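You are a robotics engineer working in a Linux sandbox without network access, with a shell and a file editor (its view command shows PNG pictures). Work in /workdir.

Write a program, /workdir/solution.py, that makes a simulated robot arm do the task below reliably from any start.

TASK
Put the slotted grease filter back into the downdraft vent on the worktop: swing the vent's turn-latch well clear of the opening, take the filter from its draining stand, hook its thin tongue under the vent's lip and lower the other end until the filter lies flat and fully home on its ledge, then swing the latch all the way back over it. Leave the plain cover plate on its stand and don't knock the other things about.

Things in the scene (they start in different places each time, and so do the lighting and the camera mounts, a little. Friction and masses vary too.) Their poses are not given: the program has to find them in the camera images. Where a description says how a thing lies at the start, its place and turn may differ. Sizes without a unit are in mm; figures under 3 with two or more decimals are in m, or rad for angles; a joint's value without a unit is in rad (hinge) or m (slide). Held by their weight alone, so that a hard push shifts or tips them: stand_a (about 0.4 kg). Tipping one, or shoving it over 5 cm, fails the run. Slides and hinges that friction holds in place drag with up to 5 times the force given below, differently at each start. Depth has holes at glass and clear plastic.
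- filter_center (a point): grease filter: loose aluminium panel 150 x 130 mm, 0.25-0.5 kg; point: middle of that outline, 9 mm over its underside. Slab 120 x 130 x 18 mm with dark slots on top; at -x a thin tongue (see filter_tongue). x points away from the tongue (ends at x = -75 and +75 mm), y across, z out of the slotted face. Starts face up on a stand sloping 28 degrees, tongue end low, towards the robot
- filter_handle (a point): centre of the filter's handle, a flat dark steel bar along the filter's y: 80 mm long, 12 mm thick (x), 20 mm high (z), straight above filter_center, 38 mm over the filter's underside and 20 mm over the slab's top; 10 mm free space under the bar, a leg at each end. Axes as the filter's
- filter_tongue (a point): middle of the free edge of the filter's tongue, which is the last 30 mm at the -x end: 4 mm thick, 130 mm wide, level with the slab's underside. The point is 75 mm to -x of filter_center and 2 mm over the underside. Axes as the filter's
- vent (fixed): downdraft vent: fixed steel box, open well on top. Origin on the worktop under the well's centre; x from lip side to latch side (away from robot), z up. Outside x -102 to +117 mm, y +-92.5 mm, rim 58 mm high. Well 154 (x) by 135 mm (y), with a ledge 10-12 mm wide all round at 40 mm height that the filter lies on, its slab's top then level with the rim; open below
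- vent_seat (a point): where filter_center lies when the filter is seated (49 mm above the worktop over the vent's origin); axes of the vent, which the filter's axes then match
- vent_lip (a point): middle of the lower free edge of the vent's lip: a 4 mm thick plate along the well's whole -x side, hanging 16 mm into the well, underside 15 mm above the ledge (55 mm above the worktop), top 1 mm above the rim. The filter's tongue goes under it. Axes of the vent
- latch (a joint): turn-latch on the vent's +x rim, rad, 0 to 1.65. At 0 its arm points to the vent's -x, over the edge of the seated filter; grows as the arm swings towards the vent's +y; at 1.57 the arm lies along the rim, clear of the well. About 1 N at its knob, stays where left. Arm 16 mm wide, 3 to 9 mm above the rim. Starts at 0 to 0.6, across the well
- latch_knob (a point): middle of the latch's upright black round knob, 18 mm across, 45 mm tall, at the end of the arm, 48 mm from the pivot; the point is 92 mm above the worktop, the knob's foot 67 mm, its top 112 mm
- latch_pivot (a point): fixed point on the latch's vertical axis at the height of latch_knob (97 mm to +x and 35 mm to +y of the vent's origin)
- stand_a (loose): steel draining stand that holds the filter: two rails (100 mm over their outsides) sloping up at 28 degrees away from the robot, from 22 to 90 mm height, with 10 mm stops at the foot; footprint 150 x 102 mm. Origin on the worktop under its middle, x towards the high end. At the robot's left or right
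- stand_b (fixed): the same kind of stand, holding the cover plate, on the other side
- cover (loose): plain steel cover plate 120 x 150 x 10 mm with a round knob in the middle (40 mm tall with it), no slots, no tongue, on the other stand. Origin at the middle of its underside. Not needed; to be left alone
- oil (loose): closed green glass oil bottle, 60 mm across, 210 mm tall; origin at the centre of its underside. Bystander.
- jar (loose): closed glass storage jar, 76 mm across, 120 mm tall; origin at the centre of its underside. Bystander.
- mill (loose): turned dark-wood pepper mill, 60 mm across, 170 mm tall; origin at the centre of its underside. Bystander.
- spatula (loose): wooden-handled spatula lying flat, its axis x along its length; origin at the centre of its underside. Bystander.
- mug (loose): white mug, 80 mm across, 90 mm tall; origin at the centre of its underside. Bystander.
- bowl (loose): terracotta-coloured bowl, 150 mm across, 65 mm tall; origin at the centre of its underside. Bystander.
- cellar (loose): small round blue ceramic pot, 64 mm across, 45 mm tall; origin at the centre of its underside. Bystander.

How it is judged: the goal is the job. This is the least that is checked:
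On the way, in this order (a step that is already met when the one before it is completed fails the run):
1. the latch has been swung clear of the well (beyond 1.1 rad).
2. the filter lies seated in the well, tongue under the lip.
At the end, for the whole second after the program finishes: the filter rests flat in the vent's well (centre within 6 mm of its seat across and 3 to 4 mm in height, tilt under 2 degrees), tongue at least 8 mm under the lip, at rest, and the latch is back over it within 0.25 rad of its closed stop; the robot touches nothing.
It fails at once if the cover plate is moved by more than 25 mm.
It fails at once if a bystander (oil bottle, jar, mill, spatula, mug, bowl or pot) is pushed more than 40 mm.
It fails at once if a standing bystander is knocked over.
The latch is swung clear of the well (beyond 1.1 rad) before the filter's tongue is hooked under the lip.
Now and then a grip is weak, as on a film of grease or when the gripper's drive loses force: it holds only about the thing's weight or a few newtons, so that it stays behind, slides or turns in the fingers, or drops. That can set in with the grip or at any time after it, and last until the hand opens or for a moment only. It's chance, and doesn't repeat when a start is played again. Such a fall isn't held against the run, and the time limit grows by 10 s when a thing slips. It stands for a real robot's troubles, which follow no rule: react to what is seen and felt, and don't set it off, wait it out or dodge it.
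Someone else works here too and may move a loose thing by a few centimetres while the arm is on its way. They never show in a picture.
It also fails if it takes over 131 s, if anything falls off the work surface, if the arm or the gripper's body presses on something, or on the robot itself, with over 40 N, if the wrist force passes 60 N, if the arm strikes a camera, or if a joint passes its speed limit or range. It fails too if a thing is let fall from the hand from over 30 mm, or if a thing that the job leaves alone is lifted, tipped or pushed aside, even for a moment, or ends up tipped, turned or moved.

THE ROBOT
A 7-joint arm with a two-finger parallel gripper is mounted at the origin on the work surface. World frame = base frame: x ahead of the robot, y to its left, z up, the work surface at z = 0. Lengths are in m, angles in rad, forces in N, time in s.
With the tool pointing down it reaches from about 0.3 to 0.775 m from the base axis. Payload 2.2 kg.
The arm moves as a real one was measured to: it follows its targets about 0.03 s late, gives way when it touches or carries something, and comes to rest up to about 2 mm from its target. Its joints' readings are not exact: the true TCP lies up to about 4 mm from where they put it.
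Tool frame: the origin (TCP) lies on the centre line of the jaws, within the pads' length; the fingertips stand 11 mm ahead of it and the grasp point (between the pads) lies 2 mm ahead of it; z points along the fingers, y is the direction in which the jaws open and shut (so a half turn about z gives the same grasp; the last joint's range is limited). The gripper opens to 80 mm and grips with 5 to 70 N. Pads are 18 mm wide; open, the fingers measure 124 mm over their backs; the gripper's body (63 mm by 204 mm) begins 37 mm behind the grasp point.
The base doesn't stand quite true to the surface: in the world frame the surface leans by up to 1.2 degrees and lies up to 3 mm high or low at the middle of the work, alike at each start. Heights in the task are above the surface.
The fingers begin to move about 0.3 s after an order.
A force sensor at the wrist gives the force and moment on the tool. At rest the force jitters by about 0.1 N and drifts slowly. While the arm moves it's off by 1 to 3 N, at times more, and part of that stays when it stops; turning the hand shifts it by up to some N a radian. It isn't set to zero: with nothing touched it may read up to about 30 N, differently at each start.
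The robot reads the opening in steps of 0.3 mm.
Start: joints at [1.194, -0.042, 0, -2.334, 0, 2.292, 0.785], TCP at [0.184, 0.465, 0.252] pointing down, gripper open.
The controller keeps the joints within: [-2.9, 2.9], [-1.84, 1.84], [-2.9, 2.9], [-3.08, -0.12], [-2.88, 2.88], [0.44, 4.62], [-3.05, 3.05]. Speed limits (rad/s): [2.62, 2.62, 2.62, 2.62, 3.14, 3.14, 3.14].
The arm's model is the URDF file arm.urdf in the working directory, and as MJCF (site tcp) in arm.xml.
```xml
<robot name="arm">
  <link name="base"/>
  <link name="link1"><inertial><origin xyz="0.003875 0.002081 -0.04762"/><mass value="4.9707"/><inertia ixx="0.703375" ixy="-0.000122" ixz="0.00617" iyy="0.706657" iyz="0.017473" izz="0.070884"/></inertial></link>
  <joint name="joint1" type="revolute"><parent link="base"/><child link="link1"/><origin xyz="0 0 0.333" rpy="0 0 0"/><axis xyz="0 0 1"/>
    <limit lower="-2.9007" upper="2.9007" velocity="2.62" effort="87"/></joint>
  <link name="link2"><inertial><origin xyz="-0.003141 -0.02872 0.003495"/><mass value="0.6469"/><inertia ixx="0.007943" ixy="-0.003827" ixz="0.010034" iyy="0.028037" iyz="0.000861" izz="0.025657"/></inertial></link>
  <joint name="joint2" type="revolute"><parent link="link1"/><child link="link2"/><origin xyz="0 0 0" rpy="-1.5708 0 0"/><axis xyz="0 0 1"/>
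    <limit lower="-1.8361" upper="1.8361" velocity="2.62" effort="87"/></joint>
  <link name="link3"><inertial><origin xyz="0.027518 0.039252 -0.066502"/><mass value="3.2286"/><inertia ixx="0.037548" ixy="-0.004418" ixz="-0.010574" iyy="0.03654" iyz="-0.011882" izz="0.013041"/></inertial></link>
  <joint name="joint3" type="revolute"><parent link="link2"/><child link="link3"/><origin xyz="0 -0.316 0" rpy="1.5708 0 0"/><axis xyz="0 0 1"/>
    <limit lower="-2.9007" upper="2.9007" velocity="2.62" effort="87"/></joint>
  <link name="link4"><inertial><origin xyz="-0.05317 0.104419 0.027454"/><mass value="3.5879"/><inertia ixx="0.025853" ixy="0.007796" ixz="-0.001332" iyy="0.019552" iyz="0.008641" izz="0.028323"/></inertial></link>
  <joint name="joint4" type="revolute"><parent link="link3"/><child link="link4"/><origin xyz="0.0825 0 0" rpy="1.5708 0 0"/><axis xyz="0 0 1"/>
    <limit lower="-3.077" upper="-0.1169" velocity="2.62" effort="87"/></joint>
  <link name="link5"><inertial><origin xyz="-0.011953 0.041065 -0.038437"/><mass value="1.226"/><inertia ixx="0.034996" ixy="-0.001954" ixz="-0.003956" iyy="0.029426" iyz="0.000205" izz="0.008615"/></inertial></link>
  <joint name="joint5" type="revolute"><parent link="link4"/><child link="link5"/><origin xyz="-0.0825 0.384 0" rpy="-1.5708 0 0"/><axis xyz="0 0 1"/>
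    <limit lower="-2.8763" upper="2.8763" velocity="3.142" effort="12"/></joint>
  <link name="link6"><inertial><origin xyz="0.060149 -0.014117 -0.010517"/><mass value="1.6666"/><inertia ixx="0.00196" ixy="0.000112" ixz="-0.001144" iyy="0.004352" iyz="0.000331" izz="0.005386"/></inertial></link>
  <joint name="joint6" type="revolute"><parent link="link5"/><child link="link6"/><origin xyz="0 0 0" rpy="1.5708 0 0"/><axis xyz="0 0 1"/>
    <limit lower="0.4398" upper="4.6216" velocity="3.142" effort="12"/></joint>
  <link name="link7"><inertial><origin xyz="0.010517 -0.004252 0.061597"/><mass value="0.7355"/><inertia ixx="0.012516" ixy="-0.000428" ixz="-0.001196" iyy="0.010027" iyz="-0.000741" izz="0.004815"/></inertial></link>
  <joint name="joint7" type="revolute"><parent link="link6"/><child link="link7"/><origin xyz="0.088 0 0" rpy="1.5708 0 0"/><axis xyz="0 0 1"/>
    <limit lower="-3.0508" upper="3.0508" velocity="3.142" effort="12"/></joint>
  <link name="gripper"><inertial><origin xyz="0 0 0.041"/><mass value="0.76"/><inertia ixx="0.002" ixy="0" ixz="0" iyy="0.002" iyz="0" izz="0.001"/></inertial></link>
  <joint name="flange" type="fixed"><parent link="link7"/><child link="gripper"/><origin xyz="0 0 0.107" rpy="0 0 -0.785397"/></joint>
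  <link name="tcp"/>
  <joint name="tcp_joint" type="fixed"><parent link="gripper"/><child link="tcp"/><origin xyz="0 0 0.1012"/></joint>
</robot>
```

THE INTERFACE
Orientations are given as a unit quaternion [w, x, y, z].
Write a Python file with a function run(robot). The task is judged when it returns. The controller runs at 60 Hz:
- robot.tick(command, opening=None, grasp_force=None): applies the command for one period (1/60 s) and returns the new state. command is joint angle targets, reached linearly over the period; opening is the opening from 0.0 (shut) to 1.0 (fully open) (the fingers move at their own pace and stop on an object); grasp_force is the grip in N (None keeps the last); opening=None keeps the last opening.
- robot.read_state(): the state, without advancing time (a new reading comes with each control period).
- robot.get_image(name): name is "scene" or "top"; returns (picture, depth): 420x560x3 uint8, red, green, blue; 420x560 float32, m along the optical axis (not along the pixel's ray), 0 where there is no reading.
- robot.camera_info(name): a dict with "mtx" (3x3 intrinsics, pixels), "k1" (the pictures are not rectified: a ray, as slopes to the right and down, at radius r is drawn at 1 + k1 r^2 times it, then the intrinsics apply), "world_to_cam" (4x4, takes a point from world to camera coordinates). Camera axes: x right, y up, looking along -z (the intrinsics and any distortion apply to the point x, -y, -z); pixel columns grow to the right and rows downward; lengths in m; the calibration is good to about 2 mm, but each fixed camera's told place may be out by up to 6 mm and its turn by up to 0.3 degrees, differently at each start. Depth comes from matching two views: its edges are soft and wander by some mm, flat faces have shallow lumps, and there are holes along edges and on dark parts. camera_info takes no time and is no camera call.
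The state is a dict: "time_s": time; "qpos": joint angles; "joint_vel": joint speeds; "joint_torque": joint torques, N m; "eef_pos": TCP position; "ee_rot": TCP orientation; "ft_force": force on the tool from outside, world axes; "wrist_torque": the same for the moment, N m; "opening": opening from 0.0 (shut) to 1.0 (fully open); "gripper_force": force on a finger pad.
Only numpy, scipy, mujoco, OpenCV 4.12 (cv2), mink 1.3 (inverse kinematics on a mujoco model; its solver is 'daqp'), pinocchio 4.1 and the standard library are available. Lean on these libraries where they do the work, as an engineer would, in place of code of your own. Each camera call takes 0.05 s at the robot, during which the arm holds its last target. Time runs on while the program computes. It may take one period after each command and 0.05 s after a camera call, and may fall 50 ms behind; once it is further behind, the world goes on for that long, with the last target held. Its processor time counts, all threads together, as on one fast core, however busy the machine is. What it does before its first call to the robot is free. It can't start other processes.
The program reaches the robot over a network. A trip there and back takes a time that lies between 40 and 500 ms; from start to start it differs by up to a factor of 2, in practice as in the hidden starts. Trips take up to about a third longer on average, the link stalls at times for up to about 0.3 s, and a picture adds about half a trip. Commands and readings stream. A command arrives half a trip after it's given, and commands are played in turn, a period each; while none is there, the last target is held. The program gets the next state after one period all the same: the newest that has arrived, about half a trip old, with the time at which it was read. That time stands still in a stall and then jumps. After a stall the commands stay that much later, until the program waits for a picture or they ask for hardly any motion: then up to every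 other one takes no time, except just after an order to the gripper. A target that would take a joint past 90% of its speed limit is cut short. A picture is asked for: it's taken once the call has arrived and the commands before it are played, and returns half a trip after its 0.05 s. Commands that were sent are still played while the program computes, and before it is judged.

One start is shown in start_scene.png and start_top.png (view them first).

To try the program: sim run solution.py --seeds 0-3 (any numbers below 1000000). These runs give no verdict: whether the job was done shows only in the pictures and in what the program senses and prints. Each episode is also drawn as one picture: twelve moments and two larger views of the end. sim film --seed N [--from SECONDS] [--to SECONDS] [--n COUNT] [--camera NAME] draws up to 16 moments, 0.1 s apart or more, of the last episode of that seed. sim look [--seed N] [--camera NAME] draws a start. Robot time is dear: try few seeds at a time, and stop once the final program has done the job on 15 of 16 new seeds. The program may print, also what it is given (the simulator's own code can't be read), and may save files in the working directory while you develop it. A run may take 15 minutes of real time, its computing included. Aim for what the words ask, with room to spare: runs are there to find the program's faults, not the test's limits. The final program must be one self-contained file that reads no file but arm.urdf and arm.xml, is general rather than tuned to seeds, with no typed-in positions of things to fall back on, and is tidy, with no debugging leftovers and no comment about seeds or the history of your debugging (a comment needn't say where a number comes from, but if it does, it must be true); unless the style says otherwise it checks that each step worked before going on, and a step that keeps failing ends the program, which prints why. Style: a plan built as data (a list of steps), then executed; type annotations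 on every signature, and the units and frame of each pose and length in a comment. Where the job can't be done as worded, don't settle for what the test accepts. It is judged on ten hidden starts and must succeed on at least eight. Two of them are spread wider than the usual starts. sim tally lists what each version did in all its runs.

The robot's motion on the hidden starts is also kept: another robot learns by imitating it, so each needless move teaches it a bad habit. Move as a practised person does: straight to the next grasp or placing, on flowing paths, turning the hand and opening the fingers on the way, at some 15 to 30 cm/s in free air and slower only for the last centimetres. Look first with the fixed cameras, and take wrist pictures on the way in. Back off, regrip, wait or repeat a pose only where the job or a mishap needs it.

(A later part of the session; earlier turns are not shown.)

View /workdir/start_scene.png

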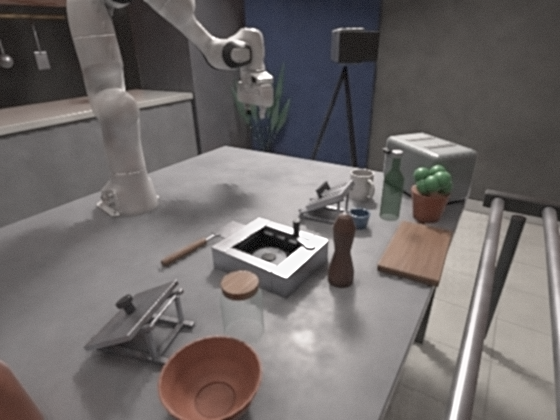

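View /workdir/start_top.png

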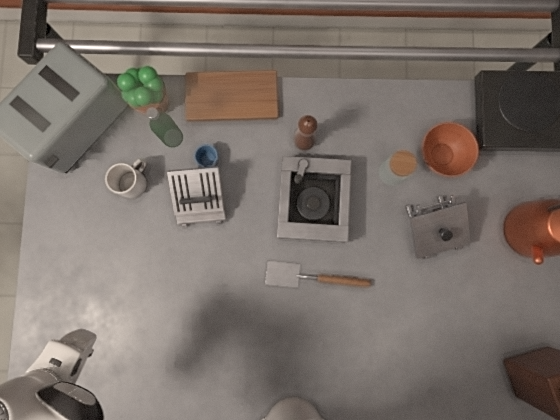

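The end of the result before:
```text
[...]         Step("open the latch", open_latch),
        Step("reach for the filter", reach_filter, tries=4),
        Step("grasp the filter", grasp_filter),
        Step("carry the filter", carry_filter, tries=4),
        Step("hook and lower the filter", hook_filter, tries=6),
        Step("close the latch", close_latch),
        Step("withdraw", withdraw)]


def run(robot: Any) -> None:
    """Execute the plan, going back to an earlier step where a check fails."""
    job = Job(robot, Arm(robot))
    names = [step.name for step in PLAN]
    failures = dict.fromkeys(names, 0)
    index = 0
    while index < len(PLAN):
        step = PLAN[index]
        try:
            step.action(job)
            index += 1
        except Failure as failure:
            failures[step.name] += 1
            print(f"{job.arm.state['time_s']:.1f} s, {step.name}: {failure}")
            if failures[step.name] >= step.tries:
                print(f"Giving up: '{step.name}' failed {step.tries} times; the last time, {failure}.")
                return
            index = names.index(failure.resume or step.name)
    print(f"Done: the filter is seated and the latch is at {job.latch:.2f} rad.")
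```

```bash
cd /workdir && cat > dev/shift.py <<'E'
import pickle,sys,numpy as np,cv2
rows=[]
for name in sys.argv[1:]:
    L=pickle.load(open(f"data/{name}.pkl","rb"))
    print(name,[(t,n) for t,n,_,_ in L["imgs"]])
    row=[]
    for cam in ("top","scene"):
        ims=[im[0] for t,n,im,st in L["imgs"] if n==cam]
        a,b=[cv2.GaussianBlur(i.astype(np.float32),(0,0),0.8) for i in (ims[0],ims[-1])]
        d=np.clip(128+3*(b-a),0,255).astype(np.uint8)
        if cam=="top": row.append(ims[0])
        row.append(d)
    rows.append(np.hstack(row))
cv2.imwrite("pics/shift.png",np.vstack(rows)[...,::-1])
E
python3 dev/shift.py i_104 i_4 i_0
```

View /workdir/pics/shift.png

```text
i_104 [(0, 'top'), (0, 'scene'), (382, 'top'), (601, 'scene'), (601, 'top'), (764, 'scene'), (1100, 'scene')]
i_4 [(0, 'top'), (0, 'scene'), (463, 'top'), (765, 'scene'), (765, 'top'), (930, 'scene'), (1230, 'scene')]
i_0 [(0, 'top'), (0, 'scene'), (453, 'top'), (706, 'scene'), (706, 'top'), (867, 'scene'), (1176, 'scene')]
```

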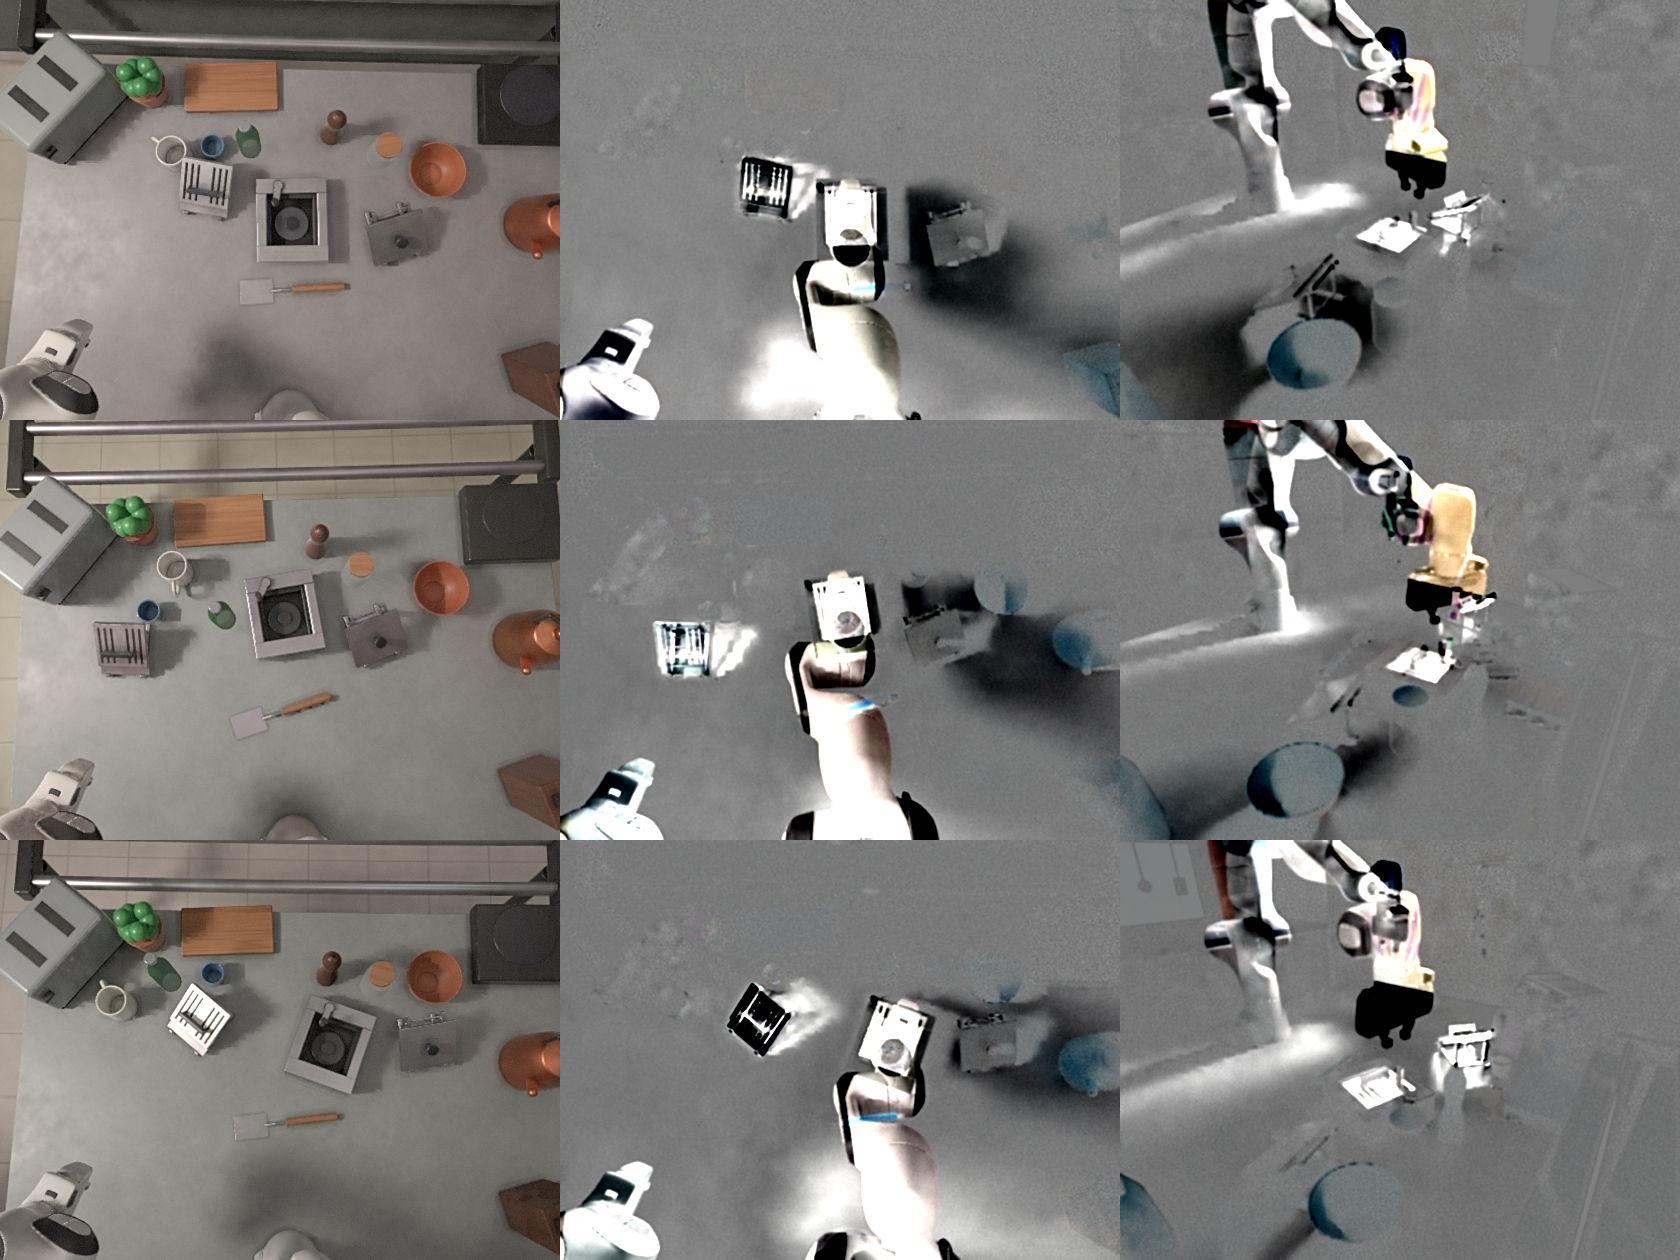

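```bash
cd /workdir && cat > dev/shift2.py <<'E'
import sys
exec(open("dev/rp.py").read())
rows=[]
for name in sys.argv[1:]:
    L,job=open_log(name)
    row=[]
    for cam in ("top","scene"):
        idx=[i for i,x in enumerate(L["imgs"]) if x[1]==cam]
        for i in (idx[0],idx[-1]):
            v=view(L,job,i);p=v.project(job.filter[:3,3]-(0,0,.02))[0].astype(int)
            c=cv2.resize(v.rgb[p[1]-45:p[1]+45,p[0]-45:p[0]+45],None,fx=5,fy=5,interpolation=cv2.INTER_CUBIC)
            for k in range(0,450,50): c[k,::4]=(255,0,0);c[::4,k]=(255,0,0)
            row.append(c)
    rows.append(np.hstack(row))
    T=L["ticks"];S=[[x for x in t if isinstance(x,dict)][0] for t in T]
    t0=L["imgs"][2][0];f0=S[t0]["ft_force"]
    print(name)
    for k in range(t0+30,t0+150,6):
        s=S[k];print(k,round(s["opening"]*80,1),round(float(s["gripper_force"]),1),(s["ft_force"]-f0)@job.filter[:3,:3],1000*(inv(job.filter)@job.arm.hand_at(s["qpos"]))[:3,3])
cv2.imwrite("pics/shift2.png",np.vstack(rows)[...,::-1])
E
python3 dev/shift2.py i_104 i_4 i_0
```

View /workdir/pics/shift2.png

```text
i_104
412 52.0 0.0 [-0.16  0.15  0.23] [-0.29 -0.2  88.34]
418 52.0 0.0 [-0.41  0.63  1.51] [ 0.04 -1.05 85.08]
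424 52.0 0.0 [0.18 0.03 0.52] [ 1.48 -1.2  75.77]
430 52.0 0.0 [0.07 1.2  0.05] [ 2.32 -0.62 61.62]
436 52.0 0.0 [-0.07 -0.61  0.13] [ 2.45 -0.77 49.11]
442 52.0 0.0 [0.31 0.39 0.9 ] [ 2.9  -0.83 41.92]
448 52.0 0.0 [0.05 0.61 0.09] [ 2.67 -0.62 32.85]
454 52.0 0.0 [-0.43  0.47 -0.51] [ 2.57 -0.46 28.85]
460 52.0 0.0 [-0.12  0.13  0.33] [ 3.18 -0.21 28.87]
466 46.0 0.0 [-0.19 -0.17  0.19] [ 3.58 -0.12 29.19]
472 36.4 0.0 [-0.27 -0.02  0.14] [ 3.56 -0.13 29.18]
478 27.5 0.0 [-0.14  0.06  0.12] [ 3.56 -0.18 29.15]
484 16.5 1.2 [ 1.53 -0.56  2.26] [ 3.86 -0.08 29.26]
490 11.6 60.0 [ 0.92  0.03 -1.02] [ 5.41  0.02 29.84]
496 11.6 60.0 [1.35 0.26 0.94] [ 5.24 -0.01 29.76]
502 11.6 60.0 [1.39 0.24 0.95] [ 5.25 -0.03 29.77]
508 11.6 60.0 [1.36 0.3  0.97] [ 5.24 -0.03 29.75]
514 11.6 60.0 [1.36 0.19 0.81] [ 5.23 -0.06 29.74]
520 11.6 60.0 [-0.39  0.48 -2.59] [ 5.41 -0.02 29.9 ]
526 11.6 60.0 [-2.35  0.5  -5.46] [ 6.17  0.08 32.53]
i_4
493 52.0 0.0 [-0.18  0.08  0.25] [-0.19 -0.46 88.69]
499 52.0 0.0 [-0.71  0.44  0.7 ] [-0.64 -1.   85.98]
505 52.0 0.0 [-1.11  0.24  0.6 ] [ 0.83 -1.26 76.54]
511 52.0 0.0 [-0.94 -0.4  -1.11] [ 2.4  -1.68 60.86]
517 52.0 0.0 [-0.44 -0.42  0.2 ] [ 2.53 -1.64 49.81]
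523 52.0 0.0 [-0.16 -0.25 -0.35] [ 2.38 -1.17 40.9 ]
529 52.0 0.0 [-0.71  0.23 -0.04] [ 2.36 -0.91 34.45]
535 52.0 0.0 [ 0.25  0.6  -0.43] [ 2.49 -0.9  30.34]
541 52.0 0.0 [ 0.07  0.32 -0.13] [ 2.77 -0.86 28.74]
547 48.6 0.0 [ 0.02 -0.    0.28] [ 3.09 -0.61 28.85]
553 38.1 0.0 [-0.31  0.3   0.28] [ 3.15 -0.56 28.88]
559 27.5 0.0 [-0.35  0.25  0.1 ] [ 3.18 -0.56 28.9 ]
565 17.5 0.0 [-0.09  0.19  0.14] [ 3.16 -0.56 28.89]
571 11.6 60.0 [-1.51  0.01  0.24] [ 3.12 -0.51 28.91]
577 11.6 60.0 [-1.1   0.22  0.12] [ 3.09 -0.55 28.87]
583 11.6 60.0 [-1.09  0.09  0.12] [ 3.11 -0.54 28.89]
589 11.6 60.0 [-0.98  0.24  0.1 ] [ 3.14 -0.53 28.91]
595 11.6 60.0 [-1.07  0.18  0.14] [ 3.15 -0.56 28.89]
601 11.6 59.9 [-1.72  0.13 -0.52] [ 3.2  -0.52 28.95]
607 11.6 59.9 [-2.88  0.57 -4.68] [ 4.55 -0.09 30.64]
i_0
483 52.0 0.0 [ 0.18 -0.09  0.06] [-0.11  0.15 88.21]
489 52.0 0.0 [ 0.06 -0.09 -0.14] [-0.12  0.14 88.21]
495 52.0 0.0 [-0.21 -0.31  0.63] [-0.25 -0.24 87.66]
501 52.0 0.0 [0.49 0.14 0.7 ] [ 0.11 -1.11 84.27]
507 52.0 0.0 [ 0.93 -0.52  0.11] [ 2.   -2.28 68.99]
513 52.0 0.0 [ 0.3  -0.78 -0.62] [ 3.12 -2.3  54.67]
519 52.0 0.0 [-0.2   0.19 -0.3 ] [ 3.04 -1.92 45.64]
525 52.0 0.0 [ 0.06 -0.75  0.4 ] [ 2.76 -1.7  40.02]
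531 52.0 0.0 [-0.25 -0.23 -1.75] [ 2.58 -1.63 30.7 ]
537 52.0 0.0 [-0.8  -0.01 -1.58] [ 2.69 -1.58 28.27]
543 51.0 0.0 [ 0.19 -0.1   0.49] [ 3.36 -0.81 28.21]
549 43.7 0.0 [-0.08 -0.08 -0.14] [ 3.53 -0.64 28.34]
555 37.1 0.0 [-0.21  0.07 -0.42] [ 3.52 -0.67 28.29]
561 24.8 0.8 [-1.37  0.32 -1.54] [ 3.02 -0.71 28.23]
567 14.9 0.9 [-2.33 -0.29 -2.28] [ 2.01 -1.03 27.68]
573 11.6 60.0 [-1.65 -0.05 -3.68] [ 2.01 -1.2  27.37]
579 11.6 60.0 [-1.7  -0.03 -3.14] [ 1.95 -1.22 27.32]
585 11.6 60.0 [-1.85  0.18 -3.19] [ 1.98 -1.24 27.31]
591 11.6 60.0 [-2.05  0.05 -3.22] [ 1.98 -1.26 27.29]
597 11.6 60.0 [-1.97  0.14 -3.2 ] [ 1.99 -1.25 27.32]
```

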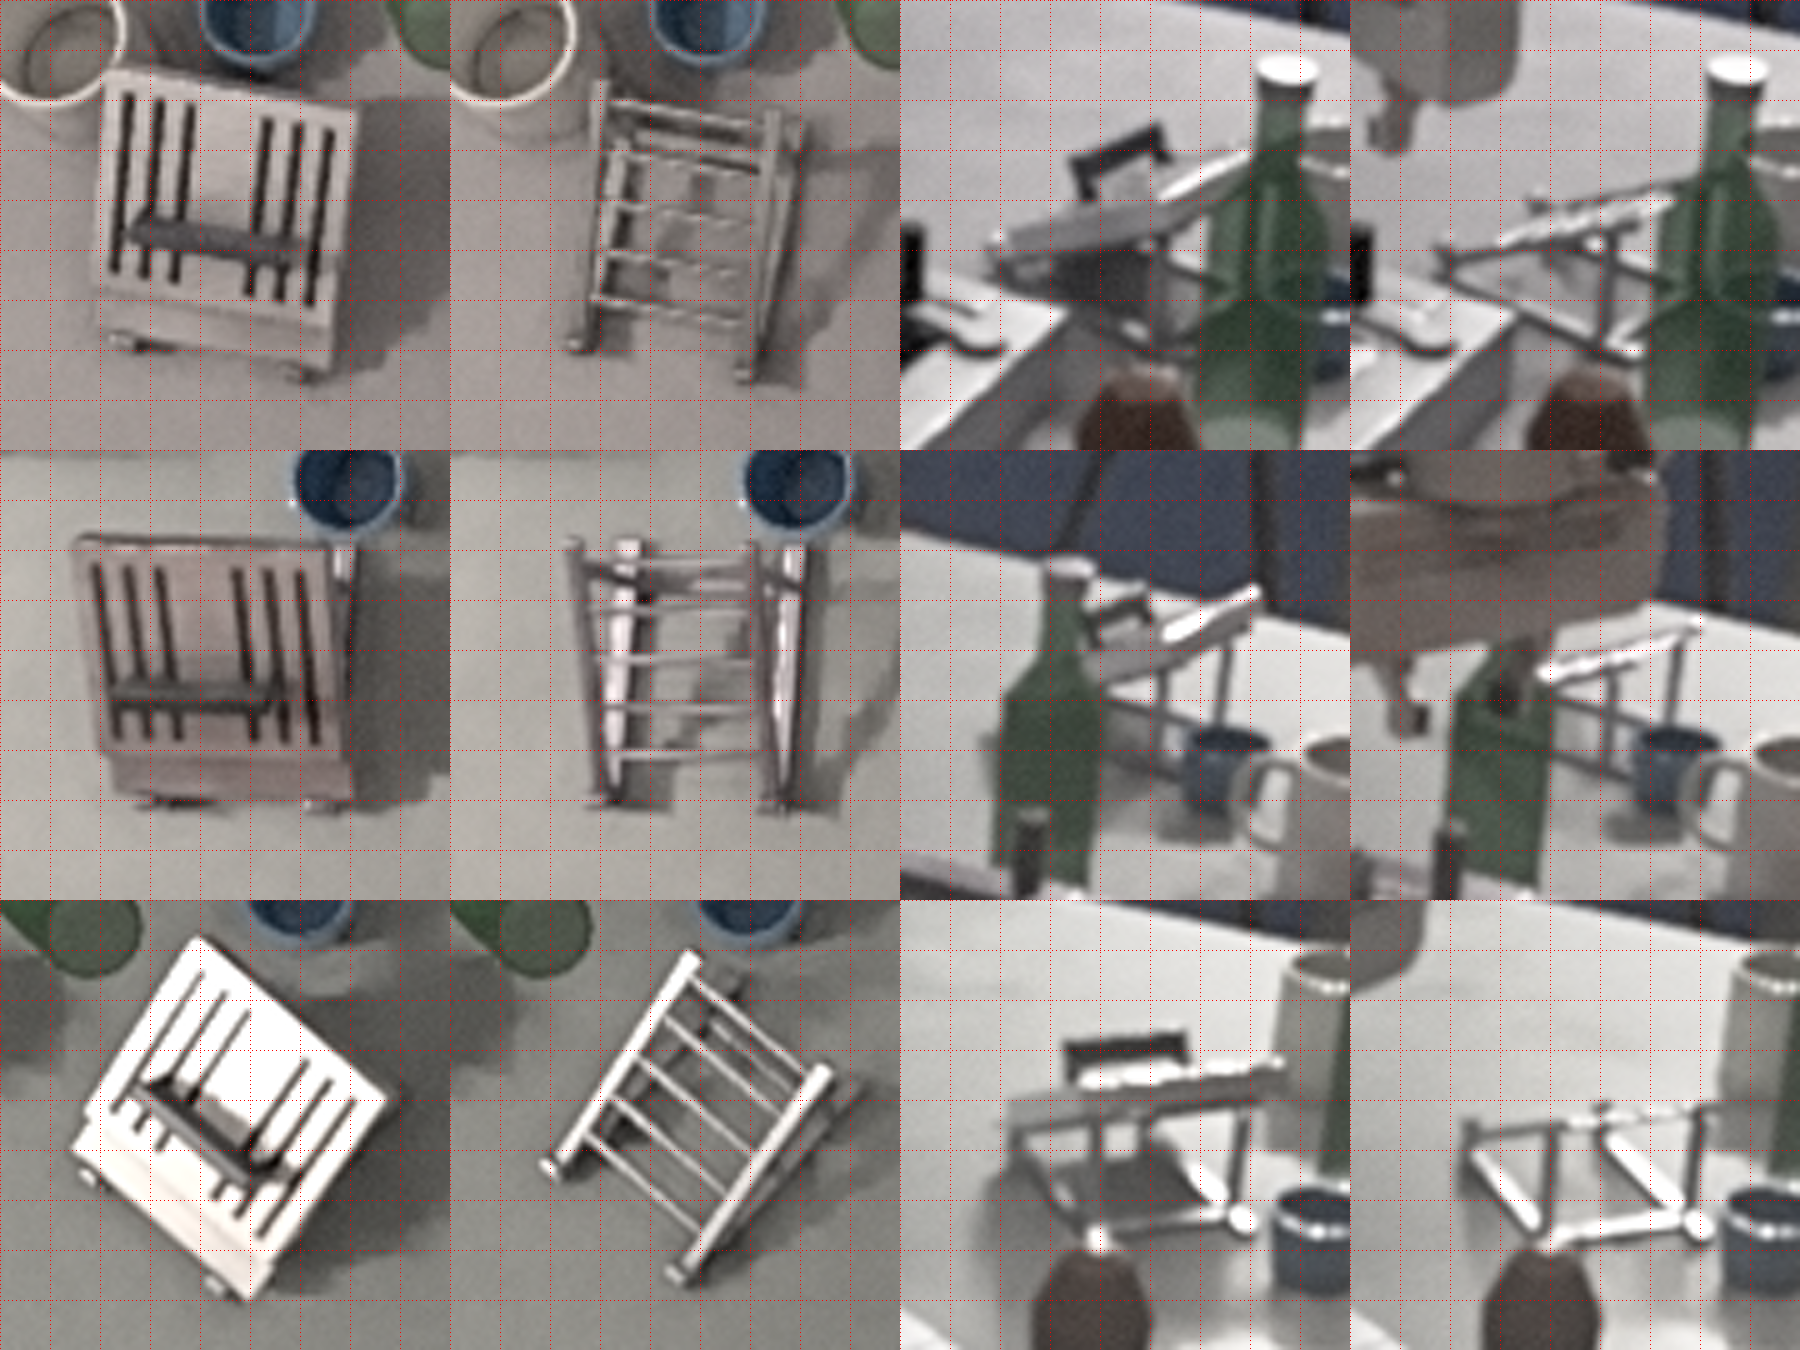

